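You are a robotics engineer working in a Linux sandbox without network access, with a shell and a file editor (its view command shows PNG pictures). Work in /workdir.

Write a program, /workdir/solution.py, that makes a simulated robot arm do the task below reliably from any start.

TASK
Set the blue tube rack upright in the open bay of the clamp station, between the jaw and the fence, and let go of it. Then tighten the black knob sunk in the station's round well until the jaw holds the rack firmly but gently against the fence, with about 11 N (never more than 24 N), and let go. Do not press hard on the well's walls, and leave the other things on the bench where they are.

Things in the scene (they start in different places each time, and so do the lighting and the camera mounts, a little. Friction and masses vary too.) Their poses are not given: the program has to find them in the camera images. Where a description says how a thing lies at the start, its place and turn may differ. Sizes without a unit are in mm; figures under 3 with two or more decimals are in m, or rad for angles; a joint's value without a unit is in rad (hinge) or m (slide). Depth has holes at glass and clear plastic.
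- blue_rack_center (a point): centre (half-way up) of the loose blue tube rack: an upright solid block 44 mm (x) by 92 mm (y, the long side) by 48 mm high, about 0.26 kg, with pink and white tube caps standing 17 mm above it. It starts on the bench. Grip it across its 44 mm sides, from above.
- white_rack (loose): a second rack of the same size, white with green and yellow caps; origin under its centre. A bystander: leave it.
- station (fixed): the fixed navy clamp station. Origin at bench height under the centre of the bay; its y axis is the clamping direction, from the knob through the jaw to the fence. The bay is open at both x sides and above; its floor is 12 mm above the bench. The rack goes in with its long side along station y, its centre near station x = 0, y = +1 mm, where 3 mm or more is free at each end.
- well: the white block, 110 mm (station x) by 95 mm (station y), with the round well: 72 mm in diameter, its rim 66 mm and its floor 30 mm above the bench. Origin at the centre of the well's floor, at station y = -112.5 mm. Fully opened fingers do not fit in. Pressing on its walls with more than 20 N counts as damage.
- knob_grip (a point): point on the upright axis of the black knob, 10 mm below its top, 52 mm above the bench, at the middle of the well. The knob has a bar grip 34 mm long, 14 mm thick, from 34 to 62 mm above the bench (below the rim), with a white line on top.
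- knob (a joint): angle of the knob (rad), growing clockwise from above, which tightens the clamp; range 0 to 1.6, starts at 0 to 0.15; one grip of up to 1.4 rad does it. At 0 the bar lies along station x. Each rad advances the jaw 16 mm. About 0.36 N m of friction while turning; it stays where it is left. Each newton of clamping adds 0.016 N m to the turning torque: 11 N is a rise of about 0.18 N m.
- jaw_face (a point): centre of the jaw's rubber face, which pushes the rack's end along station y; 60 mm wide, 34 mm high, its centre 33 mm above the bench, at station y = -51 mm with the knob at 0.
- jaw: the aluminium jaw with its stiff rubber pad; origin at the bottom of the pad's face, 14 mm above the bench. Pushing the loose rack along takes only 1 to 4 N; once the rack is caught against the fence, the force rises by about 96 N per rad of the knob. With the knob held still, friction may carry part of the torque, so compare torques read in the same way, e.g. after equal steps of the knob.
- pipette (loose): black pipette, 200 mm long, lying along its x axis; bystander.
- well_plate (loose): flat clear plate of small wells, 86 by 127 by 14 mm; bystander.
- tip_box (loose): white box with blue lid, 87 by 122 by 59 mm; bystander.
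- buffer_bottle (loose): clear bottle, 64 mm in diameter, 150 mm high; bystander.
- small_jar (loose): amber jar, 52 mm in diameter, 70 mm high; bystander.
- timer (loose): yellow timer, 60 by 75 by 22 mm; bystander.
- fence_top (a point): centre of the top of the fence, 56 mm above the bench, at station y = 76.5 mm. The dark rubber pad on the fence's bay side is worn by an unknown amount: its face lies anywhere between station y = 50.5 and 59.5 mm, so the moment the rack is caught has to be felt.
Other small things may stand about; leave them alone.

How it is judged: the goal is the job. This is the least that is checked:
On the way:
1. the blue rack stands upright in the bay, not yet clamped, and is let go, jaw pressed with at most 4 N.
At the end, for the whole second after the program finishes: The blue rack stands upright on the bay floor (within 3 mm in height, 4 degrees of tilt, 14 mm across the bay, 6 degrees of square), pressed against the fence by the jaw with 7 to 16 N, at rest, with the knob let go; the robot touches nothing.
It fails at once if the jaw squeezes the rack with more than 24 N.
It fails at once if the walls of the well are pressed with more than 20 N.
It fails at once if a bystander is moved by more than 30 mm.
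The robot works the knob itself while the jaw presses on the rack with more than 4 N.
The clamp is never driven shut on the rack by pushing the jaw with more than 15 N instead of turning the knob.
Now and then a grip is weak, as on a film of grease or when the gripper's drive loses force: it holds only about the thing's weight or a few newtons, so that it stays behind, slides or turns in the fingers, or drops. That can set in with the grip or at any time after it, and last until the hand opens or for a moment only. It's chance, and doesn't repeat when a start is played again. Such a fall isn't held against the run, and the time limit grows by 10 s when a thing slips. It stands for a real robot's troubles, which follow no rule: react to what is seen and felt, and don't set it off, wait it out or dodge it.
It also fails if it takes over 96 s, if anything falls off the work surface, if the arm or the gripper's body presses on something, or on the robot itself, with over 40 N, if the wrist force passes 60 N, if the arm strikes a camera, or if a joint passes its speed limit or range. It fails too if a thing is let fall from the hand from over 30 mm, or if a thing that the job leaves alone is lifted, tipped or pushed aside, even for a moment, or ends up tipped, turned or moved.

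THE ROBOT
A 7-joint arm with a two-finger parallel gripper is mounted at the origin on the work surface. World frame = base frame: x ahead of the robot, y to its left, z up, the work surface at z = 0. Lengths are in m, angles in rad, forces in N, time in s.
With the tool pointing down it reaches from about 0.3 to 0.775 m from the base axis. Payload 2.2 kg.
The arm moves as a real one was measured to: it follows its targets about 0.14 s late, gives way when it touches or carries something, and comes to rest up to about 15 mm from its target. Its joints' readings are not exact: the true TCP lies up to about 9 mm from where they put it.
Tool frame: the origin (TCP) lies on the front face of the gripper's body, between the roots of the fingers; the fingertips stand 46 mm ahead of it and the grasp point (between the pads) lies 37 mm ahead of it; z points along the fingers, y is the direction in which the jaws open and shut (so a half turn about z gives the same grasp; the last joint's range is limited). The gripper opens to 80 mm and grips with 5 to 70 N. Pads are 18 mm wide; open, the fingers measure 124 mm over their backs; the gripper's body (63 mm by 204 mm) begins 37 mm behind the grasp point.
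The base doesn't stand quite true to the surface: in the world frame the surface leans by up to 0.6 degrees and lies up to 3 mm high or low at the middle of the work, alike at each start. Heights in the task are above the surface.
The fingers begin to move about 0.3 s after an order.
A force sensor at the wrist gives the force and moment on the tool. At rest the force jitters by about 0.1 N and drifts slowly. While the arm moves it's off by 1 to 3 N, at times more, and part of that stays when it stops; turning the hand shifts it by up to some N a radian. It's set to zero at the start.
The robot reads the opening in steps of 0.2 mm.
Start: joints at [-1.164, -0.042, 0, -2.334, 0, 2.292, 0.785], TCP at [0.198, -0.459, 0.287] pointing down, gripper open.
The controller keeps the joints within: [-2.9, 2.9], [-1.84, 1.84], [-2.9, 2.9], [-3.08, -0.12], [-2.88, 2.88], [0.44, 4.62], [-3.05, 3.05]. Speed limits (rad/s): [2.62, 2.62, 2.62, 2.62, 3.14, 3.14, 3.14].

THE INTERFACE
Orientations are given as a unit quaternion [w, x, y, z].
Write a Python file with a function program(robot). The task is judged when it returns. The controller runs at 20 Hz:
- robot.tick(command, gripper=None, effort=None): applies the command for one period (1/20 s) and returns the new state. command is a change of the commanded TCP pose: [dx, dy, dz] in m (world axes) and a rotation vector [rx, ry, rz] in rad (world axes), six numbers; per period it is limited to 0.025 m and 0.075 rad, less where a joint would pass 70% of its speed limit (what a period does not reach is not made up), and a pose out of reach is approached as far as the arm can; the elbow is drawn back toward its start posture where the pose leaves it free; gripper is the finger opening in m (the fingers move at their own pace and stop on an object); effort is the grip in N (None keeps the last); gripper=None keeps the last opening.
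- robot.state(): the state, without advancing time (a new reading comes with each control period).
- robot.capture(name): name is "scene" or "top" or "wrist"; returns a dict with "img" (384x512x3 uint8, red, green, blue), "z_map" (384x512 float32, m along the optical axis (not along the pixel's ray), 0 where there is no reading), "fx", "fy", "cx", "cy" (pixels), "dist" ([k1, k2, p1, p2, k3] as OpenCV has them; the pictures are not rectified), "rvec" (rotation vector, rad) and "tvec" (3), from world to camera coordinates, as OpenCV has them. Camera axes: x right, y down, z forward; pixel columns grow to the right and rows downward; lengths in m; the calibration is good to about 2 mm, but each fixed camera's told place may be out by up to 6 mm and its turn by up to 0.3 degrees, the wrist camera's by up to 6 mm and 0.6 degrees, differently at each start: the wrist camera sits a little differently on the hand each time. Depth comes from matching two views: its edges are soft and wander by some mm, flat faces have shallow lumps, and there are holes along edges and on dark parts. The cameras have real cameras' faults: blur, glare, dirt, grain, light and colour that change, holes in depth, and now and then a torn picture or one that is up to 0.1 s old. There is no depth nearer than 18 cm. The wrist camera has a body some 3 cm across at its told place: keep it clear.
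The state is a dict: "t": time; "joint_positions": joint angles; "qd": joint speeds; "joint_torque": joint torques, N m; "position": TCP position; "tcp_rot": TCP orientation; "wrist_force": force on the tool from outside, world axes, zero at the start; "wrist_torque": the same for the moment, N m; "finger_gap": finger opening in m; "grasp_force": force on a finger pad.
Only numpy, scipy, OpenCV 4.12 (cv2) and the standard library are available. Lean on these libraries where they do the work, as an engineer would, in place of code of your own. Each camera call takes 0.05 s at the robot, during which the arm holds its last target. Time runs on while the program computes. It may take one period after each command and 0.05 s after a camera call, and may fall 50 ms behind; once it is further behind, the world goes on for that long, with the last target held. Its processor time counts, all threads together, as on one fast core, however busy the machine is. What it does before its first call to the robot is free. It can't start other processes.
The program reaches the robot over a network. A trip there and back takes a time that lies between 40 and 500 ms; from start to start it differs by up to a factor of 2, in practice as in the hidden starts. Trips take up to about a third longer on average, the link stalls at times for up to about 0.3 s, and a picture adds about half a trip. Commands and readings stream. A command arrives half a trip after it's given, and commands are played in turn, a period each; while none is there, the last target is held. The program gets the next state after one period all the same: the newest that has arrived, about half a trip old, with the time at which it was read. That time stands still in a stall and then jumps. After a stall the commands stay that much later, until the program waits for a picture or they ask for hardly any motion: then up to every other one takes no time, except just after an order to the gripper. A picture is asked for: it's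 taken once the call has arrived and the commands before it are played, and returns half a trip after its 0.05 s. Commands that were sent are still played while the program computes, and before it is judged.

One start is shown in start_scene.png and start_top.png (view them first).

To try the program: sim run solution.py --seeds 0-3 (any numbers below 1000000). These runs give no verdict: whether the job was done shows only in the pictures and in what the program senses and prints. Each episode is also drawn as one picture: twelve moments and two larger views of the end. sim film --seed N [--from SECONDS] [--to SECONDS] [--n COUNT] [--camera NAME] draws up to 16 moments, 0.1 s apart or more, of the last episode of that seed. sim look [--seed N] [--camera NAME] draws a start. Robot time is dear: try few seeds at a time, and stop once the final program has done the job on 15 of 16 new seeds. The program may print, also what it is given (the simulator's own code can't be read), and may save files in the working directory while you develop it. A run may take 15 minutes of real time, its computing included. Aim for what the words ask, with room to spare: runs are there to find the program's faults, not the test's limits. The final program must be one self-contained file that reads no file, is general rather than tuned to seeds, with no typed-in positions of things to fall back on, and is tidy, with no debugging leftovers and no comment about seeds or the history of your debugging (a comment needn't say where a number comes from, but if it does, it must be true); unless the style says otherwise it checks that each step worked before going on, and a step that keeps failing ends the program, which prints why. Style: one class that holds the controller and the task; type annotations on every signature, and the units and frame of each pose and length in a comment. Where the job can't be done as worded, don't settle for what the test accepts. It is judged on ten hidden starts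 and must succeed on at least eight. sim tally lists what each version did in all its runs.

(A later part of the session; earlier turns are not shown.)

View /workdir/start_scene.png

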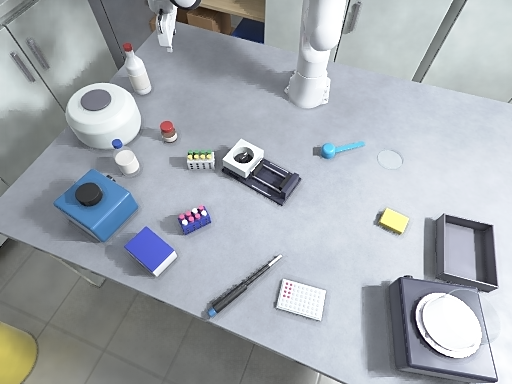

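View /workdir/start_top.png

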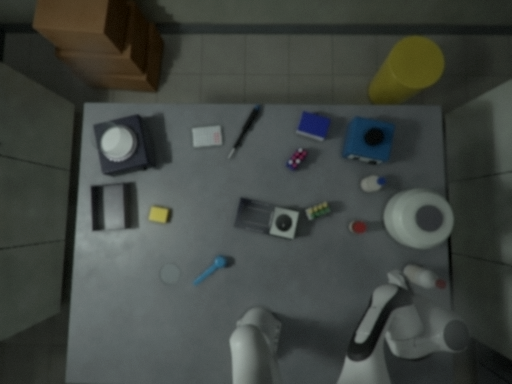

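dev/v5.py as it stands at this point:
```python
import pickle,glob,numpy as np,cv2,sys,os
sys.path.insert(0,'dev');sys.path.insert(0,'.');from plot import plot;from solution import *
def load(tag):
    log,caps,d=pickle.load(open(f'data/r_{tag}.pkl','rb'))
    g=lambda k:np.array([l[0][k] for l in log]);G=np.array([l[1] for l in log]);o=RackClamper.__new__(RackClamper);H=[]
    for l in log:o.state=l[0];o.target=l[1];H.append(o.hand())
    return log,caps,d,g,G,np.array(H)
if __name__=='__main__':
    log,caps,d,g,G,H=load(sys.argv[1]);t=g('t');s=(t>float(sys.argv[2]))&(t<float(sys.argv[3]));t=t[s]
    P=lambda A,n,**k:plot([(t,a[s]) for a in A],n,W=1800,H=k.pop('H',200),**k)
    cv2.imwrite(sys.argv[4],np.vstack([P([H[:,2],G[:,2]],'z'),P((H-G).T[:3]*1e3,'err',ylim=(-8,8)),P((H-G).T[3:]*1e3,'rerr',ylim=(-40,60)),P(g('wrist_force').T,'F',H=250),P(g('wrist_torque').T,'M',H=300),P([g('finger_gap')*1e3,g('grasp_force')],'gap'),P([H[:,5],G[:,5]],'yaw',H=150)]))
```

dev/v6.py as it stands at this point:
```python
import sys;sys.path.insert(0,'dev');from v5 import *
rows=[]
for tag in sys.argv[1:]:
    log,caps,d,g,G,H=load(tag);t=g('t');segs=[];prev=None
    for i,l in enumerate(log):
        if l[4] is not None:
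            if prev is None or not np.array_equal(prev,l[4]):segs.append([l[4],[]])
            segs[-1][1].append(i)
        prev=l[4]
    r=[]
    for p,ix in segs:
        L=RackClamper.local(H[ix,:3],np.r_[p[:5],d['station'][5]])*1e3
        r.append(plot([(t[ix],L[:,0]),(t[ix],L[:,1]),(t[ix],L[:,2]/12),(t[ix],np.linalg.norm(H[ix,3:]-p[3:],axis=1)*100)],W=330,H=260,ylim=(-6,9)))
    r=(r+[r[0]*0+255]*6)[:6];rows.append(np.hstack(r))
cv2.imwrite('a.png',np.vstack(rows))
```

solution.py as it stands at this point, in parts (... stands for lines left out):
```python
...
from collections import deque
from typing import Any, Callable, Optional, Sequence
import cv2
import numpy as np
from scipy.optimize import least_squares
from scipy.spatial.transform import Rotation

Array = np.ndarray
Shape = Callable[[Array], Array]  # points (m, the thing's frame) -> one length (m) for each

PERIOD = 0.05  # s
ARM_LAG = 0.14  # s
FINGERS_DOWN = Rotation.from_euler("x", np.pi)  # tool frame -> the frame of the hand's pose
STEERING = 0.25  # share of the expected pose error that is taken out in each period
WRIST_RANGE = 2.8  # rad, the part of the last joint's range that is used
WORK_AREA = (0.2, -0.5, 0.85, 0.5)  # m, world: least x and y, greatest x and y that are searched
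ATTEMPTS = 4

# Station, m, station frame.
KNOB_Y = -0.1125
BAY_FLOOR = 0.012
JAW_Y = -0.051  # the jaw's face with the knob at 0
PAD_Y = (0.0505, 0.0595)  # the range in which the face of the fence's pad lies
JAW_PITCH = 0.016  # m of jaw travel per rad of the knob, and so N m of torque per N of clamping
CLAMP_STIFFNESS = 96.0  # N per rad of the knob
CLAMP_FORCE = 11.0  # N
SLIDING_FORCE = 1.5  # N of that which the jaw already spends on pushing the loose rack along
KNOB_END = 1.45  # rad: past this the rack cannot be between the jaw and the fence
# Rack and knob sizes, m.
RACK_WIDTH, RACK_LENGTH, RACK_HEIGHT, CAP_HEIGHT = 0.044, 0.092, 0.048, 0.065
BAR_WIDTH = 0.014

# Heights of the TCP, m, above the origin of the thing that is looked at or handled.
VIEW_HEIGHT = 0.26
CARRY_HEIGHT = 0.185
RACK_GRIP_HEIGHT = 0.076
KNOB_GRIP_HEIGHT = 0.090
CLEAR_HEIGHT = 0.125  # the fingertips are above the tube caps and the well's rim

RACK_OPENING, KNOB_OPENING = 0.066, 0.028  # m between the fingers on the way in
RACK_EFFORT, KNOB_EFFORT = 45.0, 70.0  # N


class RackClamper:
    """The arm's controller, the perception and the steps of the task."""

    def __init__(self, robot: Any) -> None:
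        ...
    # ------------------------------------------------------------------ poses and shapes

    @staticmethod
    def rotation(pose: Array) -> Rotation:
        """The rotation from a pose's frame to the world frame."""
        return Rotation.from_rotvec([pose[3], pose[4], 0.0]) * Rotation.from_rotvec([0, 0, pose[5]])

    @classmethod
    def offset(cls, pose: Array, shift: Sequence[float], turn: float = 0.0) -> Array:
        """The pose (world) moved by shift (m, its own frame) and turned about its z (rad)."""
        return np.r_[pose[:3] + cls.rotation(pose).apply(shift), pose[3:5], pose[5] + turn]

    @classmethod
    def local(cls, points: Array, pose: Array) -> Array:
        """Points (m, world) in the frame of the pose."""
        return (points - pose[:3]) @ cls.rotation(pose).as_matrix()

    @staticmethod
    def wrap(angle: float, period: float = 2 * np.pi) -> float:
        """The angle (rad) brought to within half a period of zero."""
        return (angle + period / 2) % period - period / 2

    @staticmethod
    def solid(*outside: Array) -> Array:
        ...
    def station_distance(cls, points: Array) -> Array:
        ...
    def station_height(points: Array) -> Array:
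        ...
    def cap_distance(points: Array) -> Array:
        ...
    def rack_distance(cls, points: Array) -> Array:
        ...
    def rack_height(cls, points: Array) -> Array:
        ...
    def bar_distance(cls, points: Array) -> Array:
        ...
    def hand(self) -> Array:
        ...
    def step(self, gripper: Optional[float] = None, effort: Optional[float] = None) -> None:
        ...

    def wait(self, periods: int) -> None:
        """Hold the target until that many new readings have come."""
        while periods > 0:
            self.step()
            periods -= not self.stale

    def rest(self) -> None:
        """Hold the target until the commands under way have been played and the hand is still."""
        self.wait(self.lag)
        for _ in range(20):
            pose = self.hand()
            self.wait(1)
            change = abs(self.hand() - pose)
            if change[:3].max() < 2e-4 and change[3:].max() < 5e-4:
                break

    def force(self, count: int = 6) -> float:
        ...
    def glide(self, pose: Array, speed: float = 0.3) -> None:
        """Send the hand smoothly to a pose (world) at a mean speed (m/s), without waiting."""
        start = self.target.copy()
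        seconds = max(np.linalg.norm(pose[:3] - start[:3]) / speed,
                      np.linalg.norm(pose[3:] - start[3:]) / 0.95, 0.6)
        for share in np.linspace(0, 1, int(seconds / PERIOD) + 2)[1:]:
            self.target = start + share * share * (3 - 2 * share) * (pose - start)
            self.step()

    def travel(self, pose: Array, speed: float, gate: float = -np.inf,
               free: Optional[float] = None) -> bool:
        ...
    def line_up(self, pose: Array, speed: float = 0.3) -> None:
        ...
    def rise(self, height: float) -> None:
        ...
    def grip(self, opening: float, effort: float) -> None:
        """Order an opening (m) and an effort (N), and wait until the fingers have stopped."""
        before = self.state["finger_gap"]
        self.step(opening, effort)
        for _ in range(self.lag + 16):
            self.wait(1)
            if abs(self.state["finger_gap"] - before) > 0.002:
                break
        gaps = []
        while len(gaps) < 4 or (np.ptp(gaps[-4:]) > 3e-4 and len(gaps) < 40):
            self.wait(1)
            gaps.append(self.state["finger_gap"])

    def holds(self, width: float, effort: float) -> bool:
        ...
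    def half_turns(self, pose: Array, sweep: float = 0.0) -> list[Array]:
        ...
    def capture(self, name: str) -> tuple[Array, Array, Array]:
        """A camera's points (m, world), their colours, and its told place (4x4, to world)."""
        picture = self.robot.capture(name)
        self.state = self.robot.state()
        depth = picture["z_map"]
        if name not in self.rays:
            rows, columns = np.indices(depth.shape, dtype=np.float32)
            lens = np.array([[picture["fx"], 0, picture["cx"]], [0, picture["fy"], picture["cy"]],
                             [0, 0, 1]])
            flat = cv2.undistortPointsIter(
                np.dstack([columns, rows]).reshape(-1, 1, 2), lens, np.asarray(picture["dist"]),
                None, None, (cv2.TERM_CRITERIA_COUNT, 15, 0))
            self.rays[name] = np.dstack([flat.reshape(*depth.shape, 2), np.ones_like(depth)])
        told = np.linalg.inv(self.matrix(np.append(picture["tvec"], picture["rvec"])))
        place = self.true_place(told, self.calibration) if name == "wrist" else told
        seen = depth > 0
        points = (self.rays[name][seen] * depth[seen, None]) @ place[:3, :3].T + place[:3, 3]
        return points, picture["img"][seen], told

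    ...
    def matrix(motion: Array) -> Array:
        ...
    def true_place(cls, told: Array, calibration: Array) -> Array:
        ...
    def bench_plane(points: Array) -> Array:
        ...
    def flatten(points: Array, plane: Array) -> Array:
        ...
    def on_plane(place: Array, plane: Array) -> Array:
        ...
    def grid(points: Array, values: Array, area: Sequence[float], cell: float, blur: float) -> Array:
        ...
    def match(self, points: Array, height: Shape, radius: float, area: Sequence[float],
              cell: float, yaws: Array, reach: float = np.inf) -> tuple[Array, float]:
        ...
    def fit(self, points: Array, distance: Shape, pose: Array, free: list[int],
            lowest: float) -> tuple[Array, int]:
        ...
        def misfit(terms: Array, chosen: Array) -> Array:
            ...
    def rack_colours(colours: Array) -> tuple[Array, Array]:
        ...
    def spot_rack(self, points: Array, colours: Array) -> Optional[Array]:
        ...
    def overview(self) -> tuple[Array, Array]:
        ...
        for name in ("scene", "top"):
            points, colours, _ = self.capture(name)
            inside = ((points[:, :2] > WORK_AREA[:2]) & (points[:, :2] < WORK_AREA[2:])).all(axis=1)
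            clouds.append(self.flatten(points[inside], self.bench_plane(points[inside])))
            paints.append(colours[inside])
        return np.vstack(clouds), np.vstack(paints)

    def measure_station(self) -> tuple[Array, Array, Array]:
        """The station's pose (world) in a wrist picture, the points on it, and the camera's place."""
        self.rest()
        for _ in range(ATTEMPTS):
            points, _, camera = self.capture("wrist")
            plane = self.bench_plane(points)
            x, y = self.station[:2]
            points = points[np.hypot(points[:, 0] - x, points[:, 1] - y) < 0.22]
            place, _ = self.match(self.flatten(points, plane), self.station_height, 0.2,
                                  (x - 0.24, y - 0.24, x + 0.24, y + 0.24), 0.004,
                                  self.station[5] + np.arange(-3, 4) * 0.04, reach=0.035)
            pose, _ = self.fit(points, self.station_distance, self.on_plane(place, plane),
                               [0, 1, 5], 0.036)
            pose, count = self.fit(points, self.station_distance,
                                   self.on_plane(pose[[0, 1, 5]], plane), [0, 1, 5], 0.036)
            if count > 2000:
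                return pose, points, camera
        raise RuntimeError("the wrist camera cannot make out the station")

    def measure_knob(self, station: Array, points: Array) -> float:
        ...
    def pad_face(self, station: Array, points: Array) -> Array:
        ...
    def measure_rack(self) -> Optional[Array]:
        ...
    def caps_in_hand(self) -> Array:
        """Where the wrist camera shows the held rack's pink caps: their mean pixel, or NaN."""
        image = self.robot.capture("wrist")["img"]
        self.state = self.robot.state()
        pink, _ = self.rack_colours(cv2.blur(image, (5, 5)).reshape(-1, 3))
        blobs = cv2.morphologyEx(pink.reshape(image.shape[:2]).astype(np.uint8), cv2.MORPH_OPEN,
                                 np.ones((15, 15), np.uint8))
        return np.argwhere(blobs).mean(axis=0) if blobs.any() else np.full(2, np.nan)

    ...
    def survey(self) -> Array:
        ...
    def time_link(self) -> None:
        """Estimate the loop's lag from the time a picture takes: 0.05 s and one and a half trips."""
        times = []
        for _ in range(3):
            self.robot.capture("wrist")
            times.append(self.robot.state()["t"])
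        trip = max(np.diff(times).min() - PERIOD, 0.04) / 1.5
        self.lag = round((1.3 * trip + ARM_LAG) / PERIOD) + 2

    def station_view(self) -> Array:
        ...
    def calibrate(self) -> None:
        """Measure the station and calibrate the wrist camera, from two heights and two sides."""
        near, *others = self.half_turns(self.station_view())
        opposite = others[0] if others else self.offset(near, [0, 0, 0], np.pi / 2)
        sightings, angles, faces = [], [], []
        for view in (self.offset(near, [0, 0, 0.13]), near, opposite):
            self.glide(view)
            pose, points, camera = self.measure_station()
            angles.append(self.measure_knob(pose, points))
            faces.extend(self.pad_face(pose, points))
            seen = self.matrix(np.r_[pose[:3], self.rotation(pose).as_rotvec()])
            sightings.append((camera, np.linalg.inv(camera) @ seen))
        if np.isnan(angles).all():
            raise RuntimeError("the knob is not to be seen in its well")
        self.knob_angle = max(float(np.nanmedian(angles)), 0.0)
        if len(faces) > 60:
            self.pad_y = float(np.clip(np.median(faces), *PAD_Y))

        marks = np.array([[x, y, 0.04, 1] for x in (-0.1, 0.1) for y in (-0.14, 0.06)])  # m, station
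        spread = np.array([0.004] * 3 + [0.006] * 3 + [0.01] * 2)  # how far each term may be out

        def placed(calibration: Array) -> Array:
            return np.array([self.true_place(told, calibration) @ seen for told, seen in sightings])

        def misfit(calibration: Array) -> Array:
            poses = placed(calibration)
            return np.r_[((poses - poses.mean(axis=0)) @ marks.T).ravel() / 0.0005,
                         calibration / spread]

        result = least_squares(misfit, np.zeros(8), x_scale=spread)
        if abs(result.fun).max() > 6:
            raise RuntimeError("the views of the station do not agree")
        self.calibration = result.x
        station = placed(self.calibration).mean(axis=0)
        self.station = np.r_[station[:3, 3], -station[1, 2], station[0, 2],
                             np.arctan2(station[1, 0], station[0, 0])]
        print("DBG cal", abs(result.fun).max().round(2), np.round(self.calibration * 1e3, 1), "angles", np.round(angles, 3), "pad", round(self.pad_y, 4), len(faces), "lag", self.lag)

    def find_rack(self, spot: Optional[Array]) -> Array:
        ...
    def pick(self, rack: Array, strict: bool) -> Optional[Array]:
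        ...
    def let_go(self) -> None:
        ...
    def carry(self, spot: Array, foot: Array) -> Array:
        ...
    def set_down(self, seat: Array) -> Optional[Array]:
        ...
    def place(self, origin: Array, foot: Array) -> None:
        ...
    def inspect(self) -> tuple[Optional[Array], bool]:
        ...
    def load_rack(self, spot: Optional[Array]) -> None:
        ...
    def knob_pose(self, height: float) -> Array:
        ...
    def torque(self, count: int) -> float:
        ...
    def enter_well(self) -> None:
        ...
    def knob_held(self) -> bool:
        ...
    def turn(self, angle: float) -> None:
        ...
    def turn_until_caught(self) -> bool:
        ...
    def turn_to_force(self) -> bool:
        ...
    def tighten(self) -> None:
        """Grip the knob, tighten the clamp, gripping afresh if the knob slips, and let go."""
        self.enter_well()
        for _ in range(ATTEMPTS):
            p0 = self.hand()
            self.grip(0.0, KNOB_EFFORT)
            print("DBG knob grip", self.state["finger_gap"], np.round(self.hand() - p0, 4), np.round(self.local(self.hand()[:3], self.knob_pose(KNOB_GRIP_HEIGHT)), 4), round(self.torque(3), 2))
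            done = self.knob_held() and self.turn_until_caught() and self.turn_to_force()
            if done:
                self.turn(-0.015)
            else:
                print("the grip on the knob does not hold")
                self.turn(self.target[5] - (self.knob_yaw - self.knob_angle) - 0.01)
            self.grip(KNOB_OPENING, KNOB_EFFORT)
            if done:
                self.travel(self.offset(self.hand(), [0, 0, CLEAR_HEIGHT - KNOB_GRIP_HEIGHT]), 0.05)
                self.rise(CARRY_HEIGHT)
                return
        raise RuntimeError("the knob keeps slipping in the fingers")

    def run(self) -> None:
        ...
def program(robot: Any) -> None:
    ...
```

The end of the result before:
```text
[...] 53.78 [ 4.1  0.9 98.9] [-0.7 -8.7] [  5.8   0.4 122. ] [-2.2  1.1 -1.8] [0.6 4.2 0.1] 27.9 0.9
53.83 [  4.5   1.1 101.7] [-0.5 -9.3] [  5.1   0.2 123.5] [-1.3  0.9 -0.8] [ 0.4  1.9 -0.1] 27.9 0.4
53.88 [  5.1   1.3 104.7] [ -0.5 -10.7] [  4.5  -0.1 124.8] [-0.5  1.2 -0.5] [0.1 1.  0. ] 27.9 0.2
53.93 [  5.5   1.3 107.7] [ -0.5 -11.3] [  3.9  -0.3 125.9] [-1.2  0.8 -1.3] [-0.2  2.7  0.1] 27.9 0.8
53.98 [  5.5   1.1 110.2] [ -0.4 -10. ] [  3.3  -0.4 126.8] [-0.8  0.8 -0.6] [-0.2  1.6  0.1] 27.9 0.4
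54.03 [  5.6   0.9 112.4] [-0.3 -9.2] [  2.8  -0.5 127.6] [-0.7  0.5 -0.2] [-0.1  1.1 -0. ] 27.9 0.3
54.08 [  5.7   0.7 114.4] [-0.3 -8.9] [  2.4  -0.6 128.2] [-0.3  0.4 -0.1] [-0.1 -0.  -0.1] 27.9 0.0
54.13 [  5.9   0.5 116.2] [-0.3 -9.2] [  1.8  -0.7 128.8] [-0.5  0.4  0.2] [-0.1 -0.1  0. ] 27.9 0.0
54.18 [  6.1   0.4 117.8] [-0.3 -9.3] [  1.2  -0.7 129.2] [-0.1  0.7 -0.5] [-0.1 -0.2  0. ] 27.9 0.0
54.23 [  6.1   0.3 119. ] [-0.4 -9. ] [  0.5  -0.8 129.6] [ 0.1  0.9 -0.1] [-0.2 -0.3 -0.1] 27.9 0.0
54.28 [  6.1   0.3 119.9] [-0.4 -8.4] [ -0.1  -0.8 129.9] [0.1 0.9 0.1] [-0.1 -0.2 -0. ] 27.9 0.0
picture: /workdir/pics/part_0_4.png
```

```bash
cd /workdir; cat > dev/fing.py <<'E'
import sys;sys.path.insert(0,'dev');from v5 import *
rows=[]
for tag in sys.argv[1:]:
    log,caps,d,g,G,H=load(tag);n,c,s=caps[-1]
    M=RackClamper.matrix;told=np.linalg.inv(M(np.append(c['tvec'],c['rvec'])));cam=told@M(d['calibration'][:6])
    T=np.eye(4);T[:3,:3]=Rotation.from_quat(np.roll(s['tcp_rot'],-1)).as_matrix();T[:3,3]=s['position'];X=np.linalg.inv(cam)@T
    z,y=np.mgrid[0.0:.06:.0001,-.045:.045:.0001];P=np.stack([np.full(z.shape,.009),y,z],-1).reshape(-1,3)@X[:3,:3].T+X[:3,3]
    uv=cv2.projectPoints(P,np.zeros(3),np.zeros(3),np.array([[c['fx'],0,c['cx']],[0,c['fy'],c['cy']],[0,0,1]]),np.array(c['dist']))[0].reshape(*z.shape,2).astype(np.float32)
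    im=cv2.remap(c['img'][...,::-1].copy(),uv,None,cv2.INTER_CUBIC);v=cv2.remap((c['z_map']>0).astype(np.float32),uv,None,cv2.INTER_LINEAR)>.5
    im[cv2.morphologyEx(v.astype(np.uint8),cv2.MORPH_GRADIENT,np.ones((2,2)))>0]=(0,0,255)
    for k in range(0,600,100):cv2.line(im,(0,k),(999,k),(0,200,0))
    for k in range(50,900,100):cv2.line(im,(k,0),(k,999),(0,200,0))
    st=d['station'];cv2.putText(im,f"{tag} gap {s['finger_gap']:.3f} z {1e3*(st[2]+.02*(st[0]-.55)-.003*st[1]):.1f}",(10,30),0,1,(255,0,0),2);rows.append(im)
cv2.imwrite('a.png',np.vstack([np.hstack(rows[i:i+2]) for i in range(0,len(rows),2)]))
E
python3 dev/fing.py 455_101 543_89 657_57 582_133 547_269 449_48
```

View /workdir/a.png

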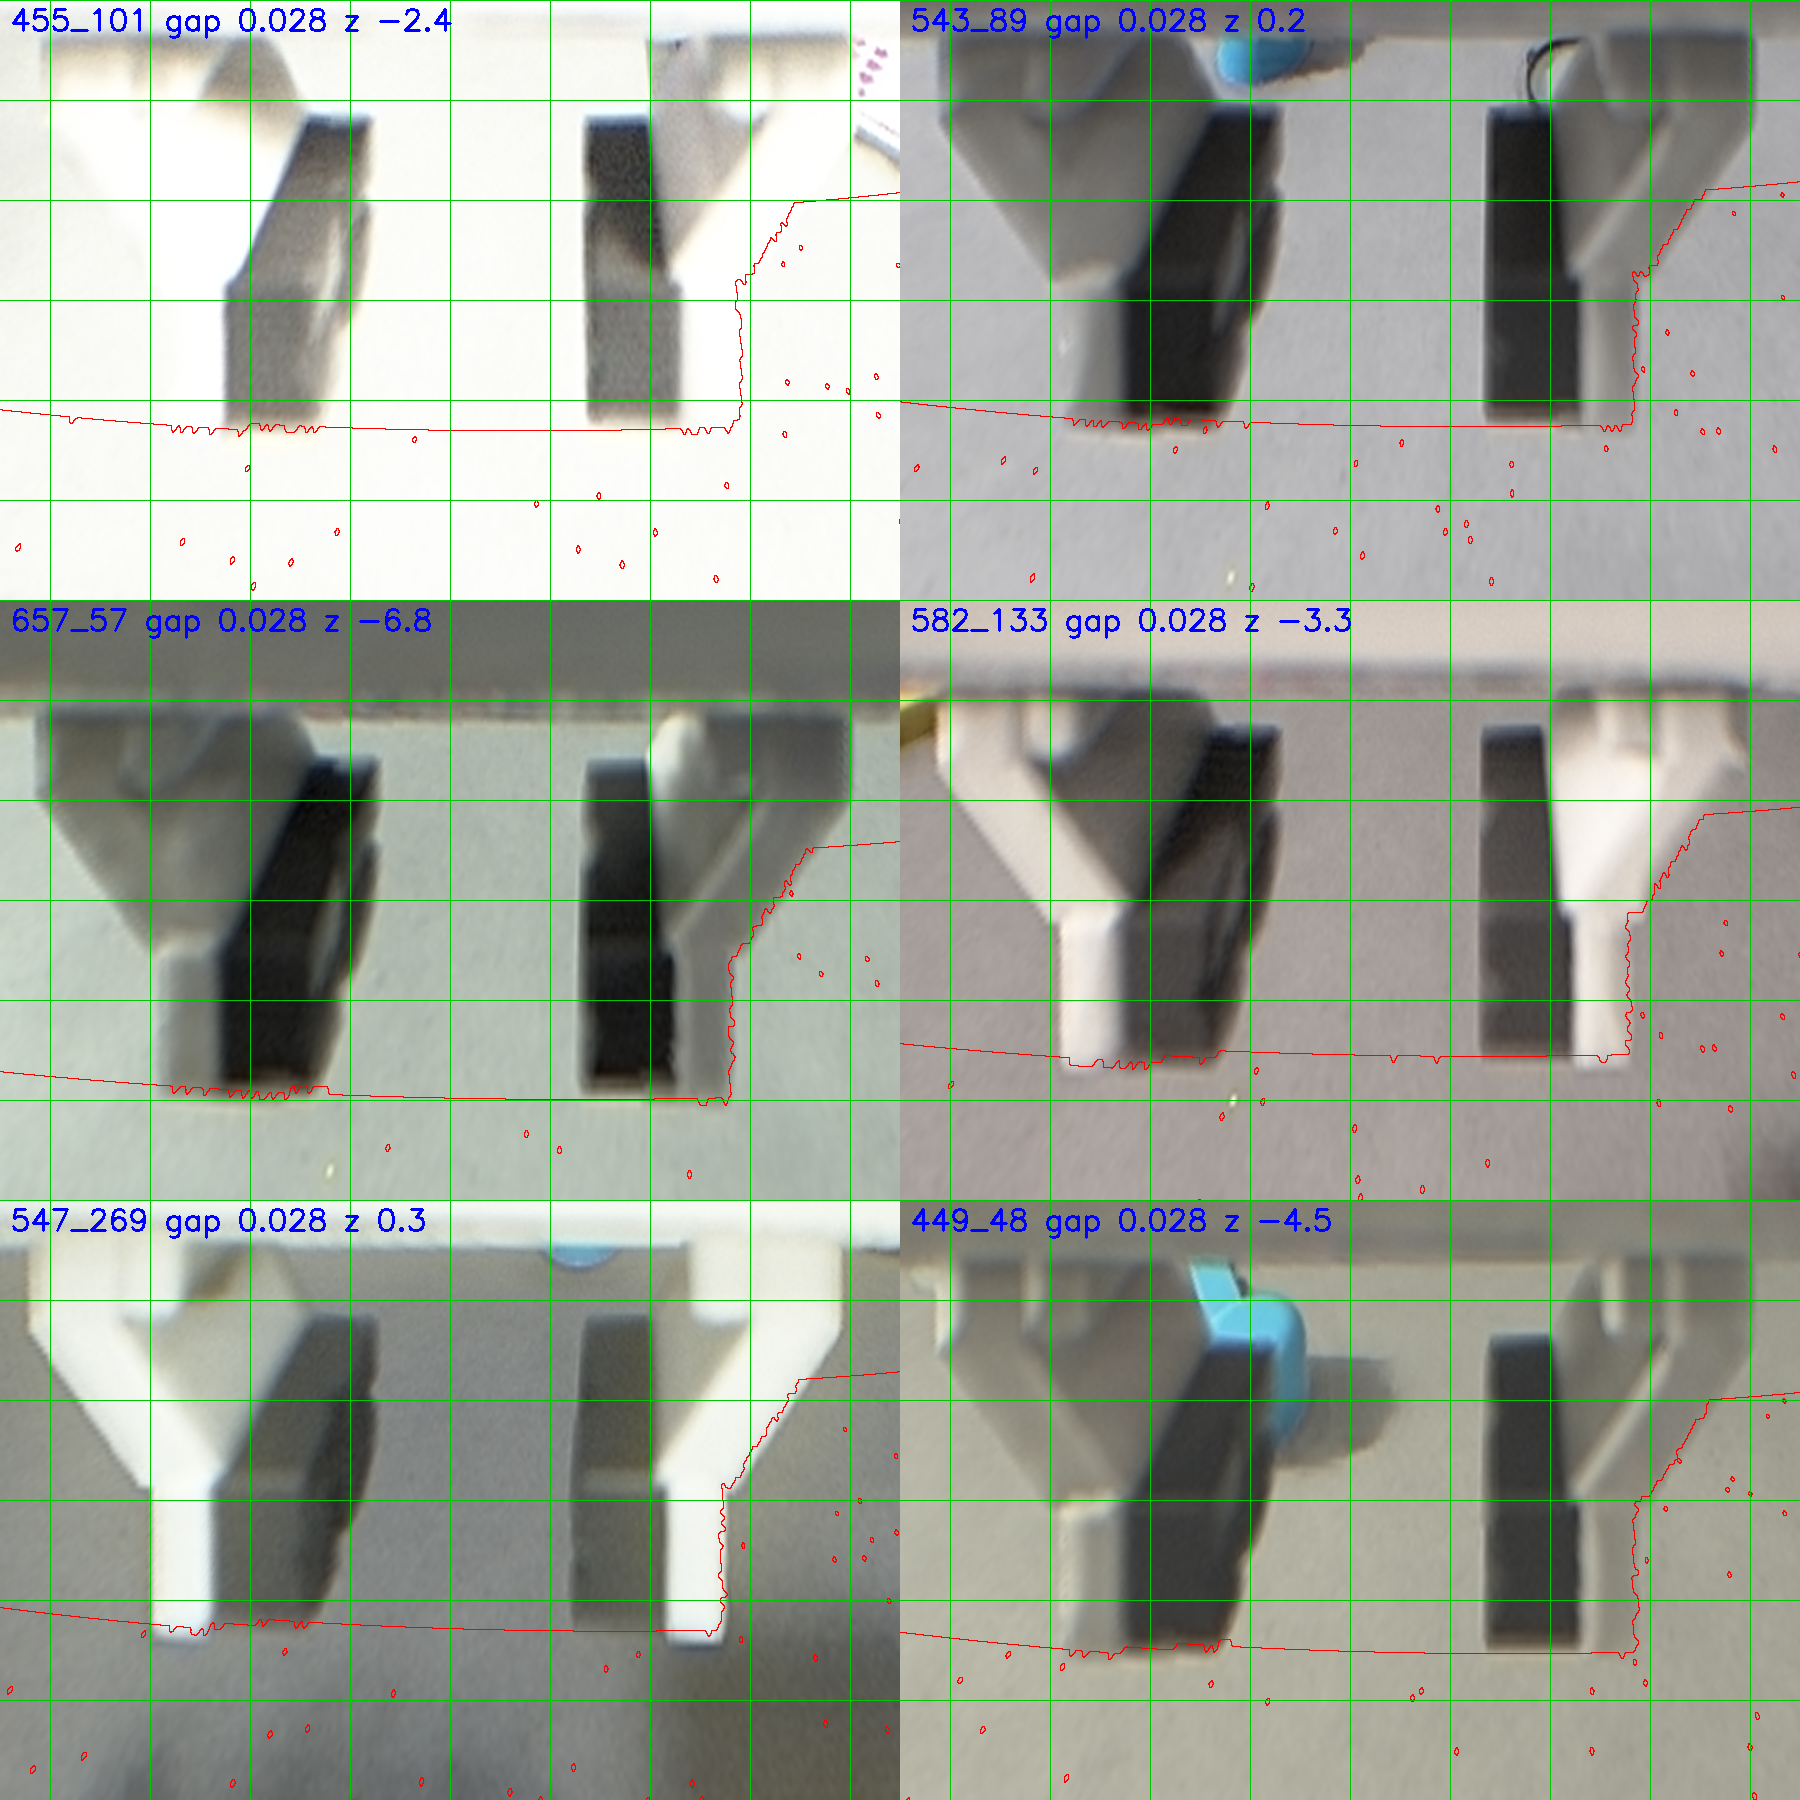

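```bash
cd /workdir; cat dev/e.py - > dev/ed.py <<'EOF'
rep('RACK_GRIP_HEIGHT = 0.076','RACK_GRIP_HEIGHT = 0.074')
rep('KNOB_GRIP_HEIGHT = 0.090','KNOB_GRIP_HEIGHT = 0.093  # only the slim ends of the fingers go below the well\'s rim')
rep('0.066, 0.028  #','0.066, 0.025  #')
rep('''ARM_LAG = 0.14  # s
''','''ARM_LAG = 0.14  # s
ARM_SAG = 0.005  # m by which the hand hangs below its target when friction bears none of it
FINGERTIP = (0.009, 0.046)  # m, tool frame: x and z of the fingertips' edge nearest the camera
''')
rep('/ PERIOD) + 2\n\n    def station_view','/ PERIOD) + 4\n\n    def station_view')
rep('''        """Hold the target until the commands under way have been played and the hand is still."""
        self.wait(self.lag)
''','''        """Hold the target until the commands under way have been played and the hand is still."""
        self.picture("wrist")
        self.wait(4)
''')
rep('''    def rest(self)''','''    def picture(self, name: str) -> dict:
        """A camera's picture. It comes only when all earlier commands have been played."""
        picture = self.robot.capture(name)
        self.state = self.robot.state()
        self.sent = deque([self.sent[-1]], maxlen=self.sent.maxlen)
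        return picture

    def rest(self)''')
rep('''        picture = self.robot.capture(name)
        self.state = self.robot.state()
        depth =''','''        picture = self.picture(name)
        depth =''')
rep('''        image = self.robot.capture("wrist")["img"]
        self.state = self.robot.state()
''','''        image = self.picture("wrist")["img"]
''')
rep('''            self.robot.capture("wrist")
            times.append(self.robot.state()["t"])
''','''            self.picture("wrist")
            times.append(self.state["t"])
''')
rep('''        """Order an opening (m) and an effort (N), and wait until the fingers have stopped."""
''','''        """Order an opening (m) and an effort (N), and wait until the fingers have stopped.

        The target is brought to the hand, so that the arm neither leans on the thing nor springs.
        """
        self.target = self.offset(self.hand(), [0, 0, ARM_SAG])
''')
rep('''            if done:
                self.turn(-0.015)
            else:
''','''            if not done:
''')
rep('''        told = np.linalg.inv(self.matrix(np.append(picture["tvec"], picture["rvec"])))
''','''        told = self.told_place(picture)
''')
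rep('''    @classmethod
    def true_place''','''    @classmethod
    def told_place(cls, picture: dict) -> Array:
        """The place (4x4, camera to world) that a picture gives for its camera."""
        return np.linalg.inv(cls.matrix(np.append(picture["tvec"], picture["rvec"])))

    @classmethod
    def true_place''')
rep('''    def measure_station(self)''','''    def measure_camera_height(self) -> Array:
        """The wrist camera's error along the fingers, as a shift (m, camera frame).

        The open fingers are too near to have depth, so the gap they leave in it shows their tips.
        """
        picture = self.picture("wrist")
        camera = self.told_place(picture) @ self.matrix(self.calibration[:6])
        to_tool = Rotation.from_quat(np.roll(self.state["tcp_rot"], -1)).inv()
        turn = to_tool.as_matrix() @ camera[:3, :3]
        eye = to_tool.apply(camera[:3, 3] - self.state["position"])  # m, tool frame
        rays = self.rays["wrist"].reshape(-1, 3) @ turn.T
        _, y, z = (eye + rays * ((FINGERTIP[0] - eye[0]) / np.minimum(rays[:, :1], -1e-6))).T
        blind = picture["z_map"].ravel() == 0
        tips = []
        for side in (-1, 1):
            strip = ((abs(side * y - self.state["finger_gap"] / 2 - 0.008) < 0.005)
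                     & (abs(z - FINGERTIP[1]) < 0.01))
            tips.append(np.quantile(z[strip], blind[strip].mean()))
        print("DBG tips", np.round(tips, 4))
        # A hole in the depth behind a finger can only make it look longer.
        return turn[2] * np.clip(FINGERTIP[1] - min(tips), -0.007, 0.007)

    def measure_station(self)''')
rep('''        self.calibration = result.x
''','''        self.calibration = result.x
        self.calibration[:3] += self.measure_camera_height()
''')
rep('''"lag", self.lag)''','''"lag", self.lag, "z", round(1e3*(self.station[2]+.02*(self.station[0]-.55)-.003*self.station[1]),1))''')
save()
EOF
python3 dev/ed.py; cat solution.py dev/wrap.py > dev/t.py; sim run dev/t.py --seeds 0,4,6,7 | tee out.txt; python3 dev/v6.py $(grep -oP 'tag \K\S+' out.txt)
cat > dev/v7.py <<'E'
import sys;sys.path.insert(0,'dev');from v5 import *
ims=[]
for tag in sys.argv[1:]:
    log,caps,d,g,G,H=load(tag);t=g('t');s=t>12
    ims.append(plot([(t[s],a[s]) for a in g('wrist_force').T]+[(t[s],g('wrist_torque')[s,2]*20),(t[s],g('grasp_force')[s]/5),(t[s],g('finger_gap')[s]*200)],tag,H=300,W=1900))
cv2.imwrite('b.png',np.vstack(ims))
E
python3 dev/v7.py $(grep -oP 'tag \K\S+' out.txt)
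```

View /workdir/a.png

View /workdir/b.png

```text
seed 0: ran (58.49 s, 1.2 s of it while the program computed)
  peaks (forces smoothed over 0.04 s; joint_speed as a share of its limit): {'wrist_N': 9.15, 'joint_speed': 0.51}
  printed:
    DBG tips [0.0424 0.0442]
    DBG cal 2.68 [-3.5 -2.7  2.7  2.1  7.9  3.6 -2.7  8.9] angles [0.042 0.028 0.033] pad 0.0578 747 lag 8 z -5.7
    DBG lift [-0.     -0.0006 -0.0743] weight 3.31 [312.  226.7] [-1. -1.]
    DBG middle 0.0037
    DBG down [ 0.0009 -0.0014  0.0006] 6.0
    DBG rack in station [0.0009 0.0033 0.0122] [0. 0.] 0.005 35.1
    DBG knob grip 0.01372 [ 0.0003  0.0007  0.0001  0.0006 -0.0004  0.0012] [0.0002 0.0008 0.0005] 0.19
    DBG force 7.37 1.108 50.0
    DBG force 9.15 1.13 50.9
    DBG force 10.95 1.149 51.8
    clamped with about 11.0 N
    DBG rack in station [-0.      0.0111  0.0121] [0. 0.] 0.01 57.0
    done: the rack is clamped against the fence
    tag 454_101 t 57.1
seed 4: ran (62.57 s, 1.27 s of it while the program computed)
  peaks (forces smoothed over 0.04 s; joint_speed as a share of its limit): {'wrist_N': 5.02, 'joint_speed': 0.48}
  printed:
    DBG tips [0.0493 0.0507]
    DBG cal 0.7 [-1.3  3.1 -2.3  2.7  1.8  0.9  5.3  4.2] angles [0.171 0.138 0.086] pad 0.0595 556 lag 9 z -3.4
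    DBG lift [ 0.0002 -0.0002 -0.0745] weight 2.95 [281.7 219.3] [0.2 0.1]
    DBG middle 0.0054
    DBG down [ 0.0004 -0.0003 -0.0004] 3.6
    DBG rack in station [0.0007 0.0061 0.0114] [0. 0.] -0.002 37.9
    DBG knob grip 0.01372 [-0.      0.0001 -0.0001  0.0043  0.      0.0016] [0.     0.0001 0.0004] 0.18
    DBG force 8.36 1.25 53.7
    DBG force 10.1 1.271 54.5
    DBG force 10.98 1.281 55.2
    clamped with about 11.0 N
    DBG rack in station [0.0007 0.0143 0.0119] [0. 0.] -0.001 61.0
    done: the rack is clamped against the fence
    tag 656_57 t 61.175
seed 6: ran (56.98 s, 1.33 s of it while the program computed)
  peaks (forces smoothed over 0.04 s; joint_speed as a share of its limit): {'wrist_N': 8.11, 'joint_speed': 0.46}
  printed:
    DBG tips [0.0405 0.0416]
    DBG cal 1.03 [-3.2 -0.5  5.9  3.4  3.8  1.9  7.8  4.7] angles [0.16  0.196 0.077] pad 0.0592 721 lag 9 z -6.4
    DBG lift [-0.0004  0.0002 -0.0736] weight 2.28 [296.9 189.6] [0.4 0.9]
    DBG middle 0.0054
    DBG down [ 0.     -0.0003  0.0008] 4.8
    DBG rack in station [0.0001 0.0071 0.0125] [0. 0.] 0.004 34.7
    DBG knob grip 0.01372 [ 0.0002  0.0006  0.0001  0.0007 -0.0004  0.001 ] [-0.0002 -0.0008  0.0007] 0.29
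    DBG force 8.63 1.156 49.2
    DBG force 10.48 1.178 50.0
    clamped with about 10.5 N
    DBG rack in station [0.0005 0.013  0.0124] [0. 0.] 0.001 55.4
    done: the rack is clamped against the fence
    tag 431_193 t 55.5333
seed 7: ran (59.59 s, 1.23 s of it while the program computed)
  peaks (forces smoothed over 0.04 s; joint_speed as a share of its limit): {'wrist_N': 7.54, 'joint_speed': 0.44}
  printed:
    DBG tips [0.043 0.044]
    DBG cal 1.45 [ 1.   0.6  3.3  5.3 -1.5 -0.6 -1.   6.3] angles [0.032 0.047 0.067] pad 0.0558 728 lag 9 z -4.5
    DBG lift [ 0.0003 -0.0002 -0.0748] weight 1.82 [299.5 209.6] [ 0.1 -0. ]
    DBG middle 0.0028
    DBG down [ 0.0003 -0.0002 -0.0001] 2.0
    DBG rack in station [-0.0007  0.002   0.0117] [0. 0.] 0.003 37.4
    DBG knob grip 0.01372 [-0.     -0.0003 -0.0001  0.0009  0.0004 -0.0009] [0.     0.0001 0.0006] -0.22
    DBG force 8.48 0.965 51.8
    DBG force 10.57 0.987 52.6
    clamped with about 10.6 N
    DBG rack in station [-0.0009  0.0095  0.0119] [0. 0.] 0.008 58.1
    done: the rack is clamped against the fence
    tag 568_206 t 58.1917
seed 0 drawn, picture: /workdir/pics/film_26_0.png
seed 4 drawn, picture: /workdir/pics/film_26_4.png
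seed 6 drawn, picture: /workdir/pics/film_26_6.png
seed 7 drawn, picture: /workdir/pics/film_26_7.png
4 run
```

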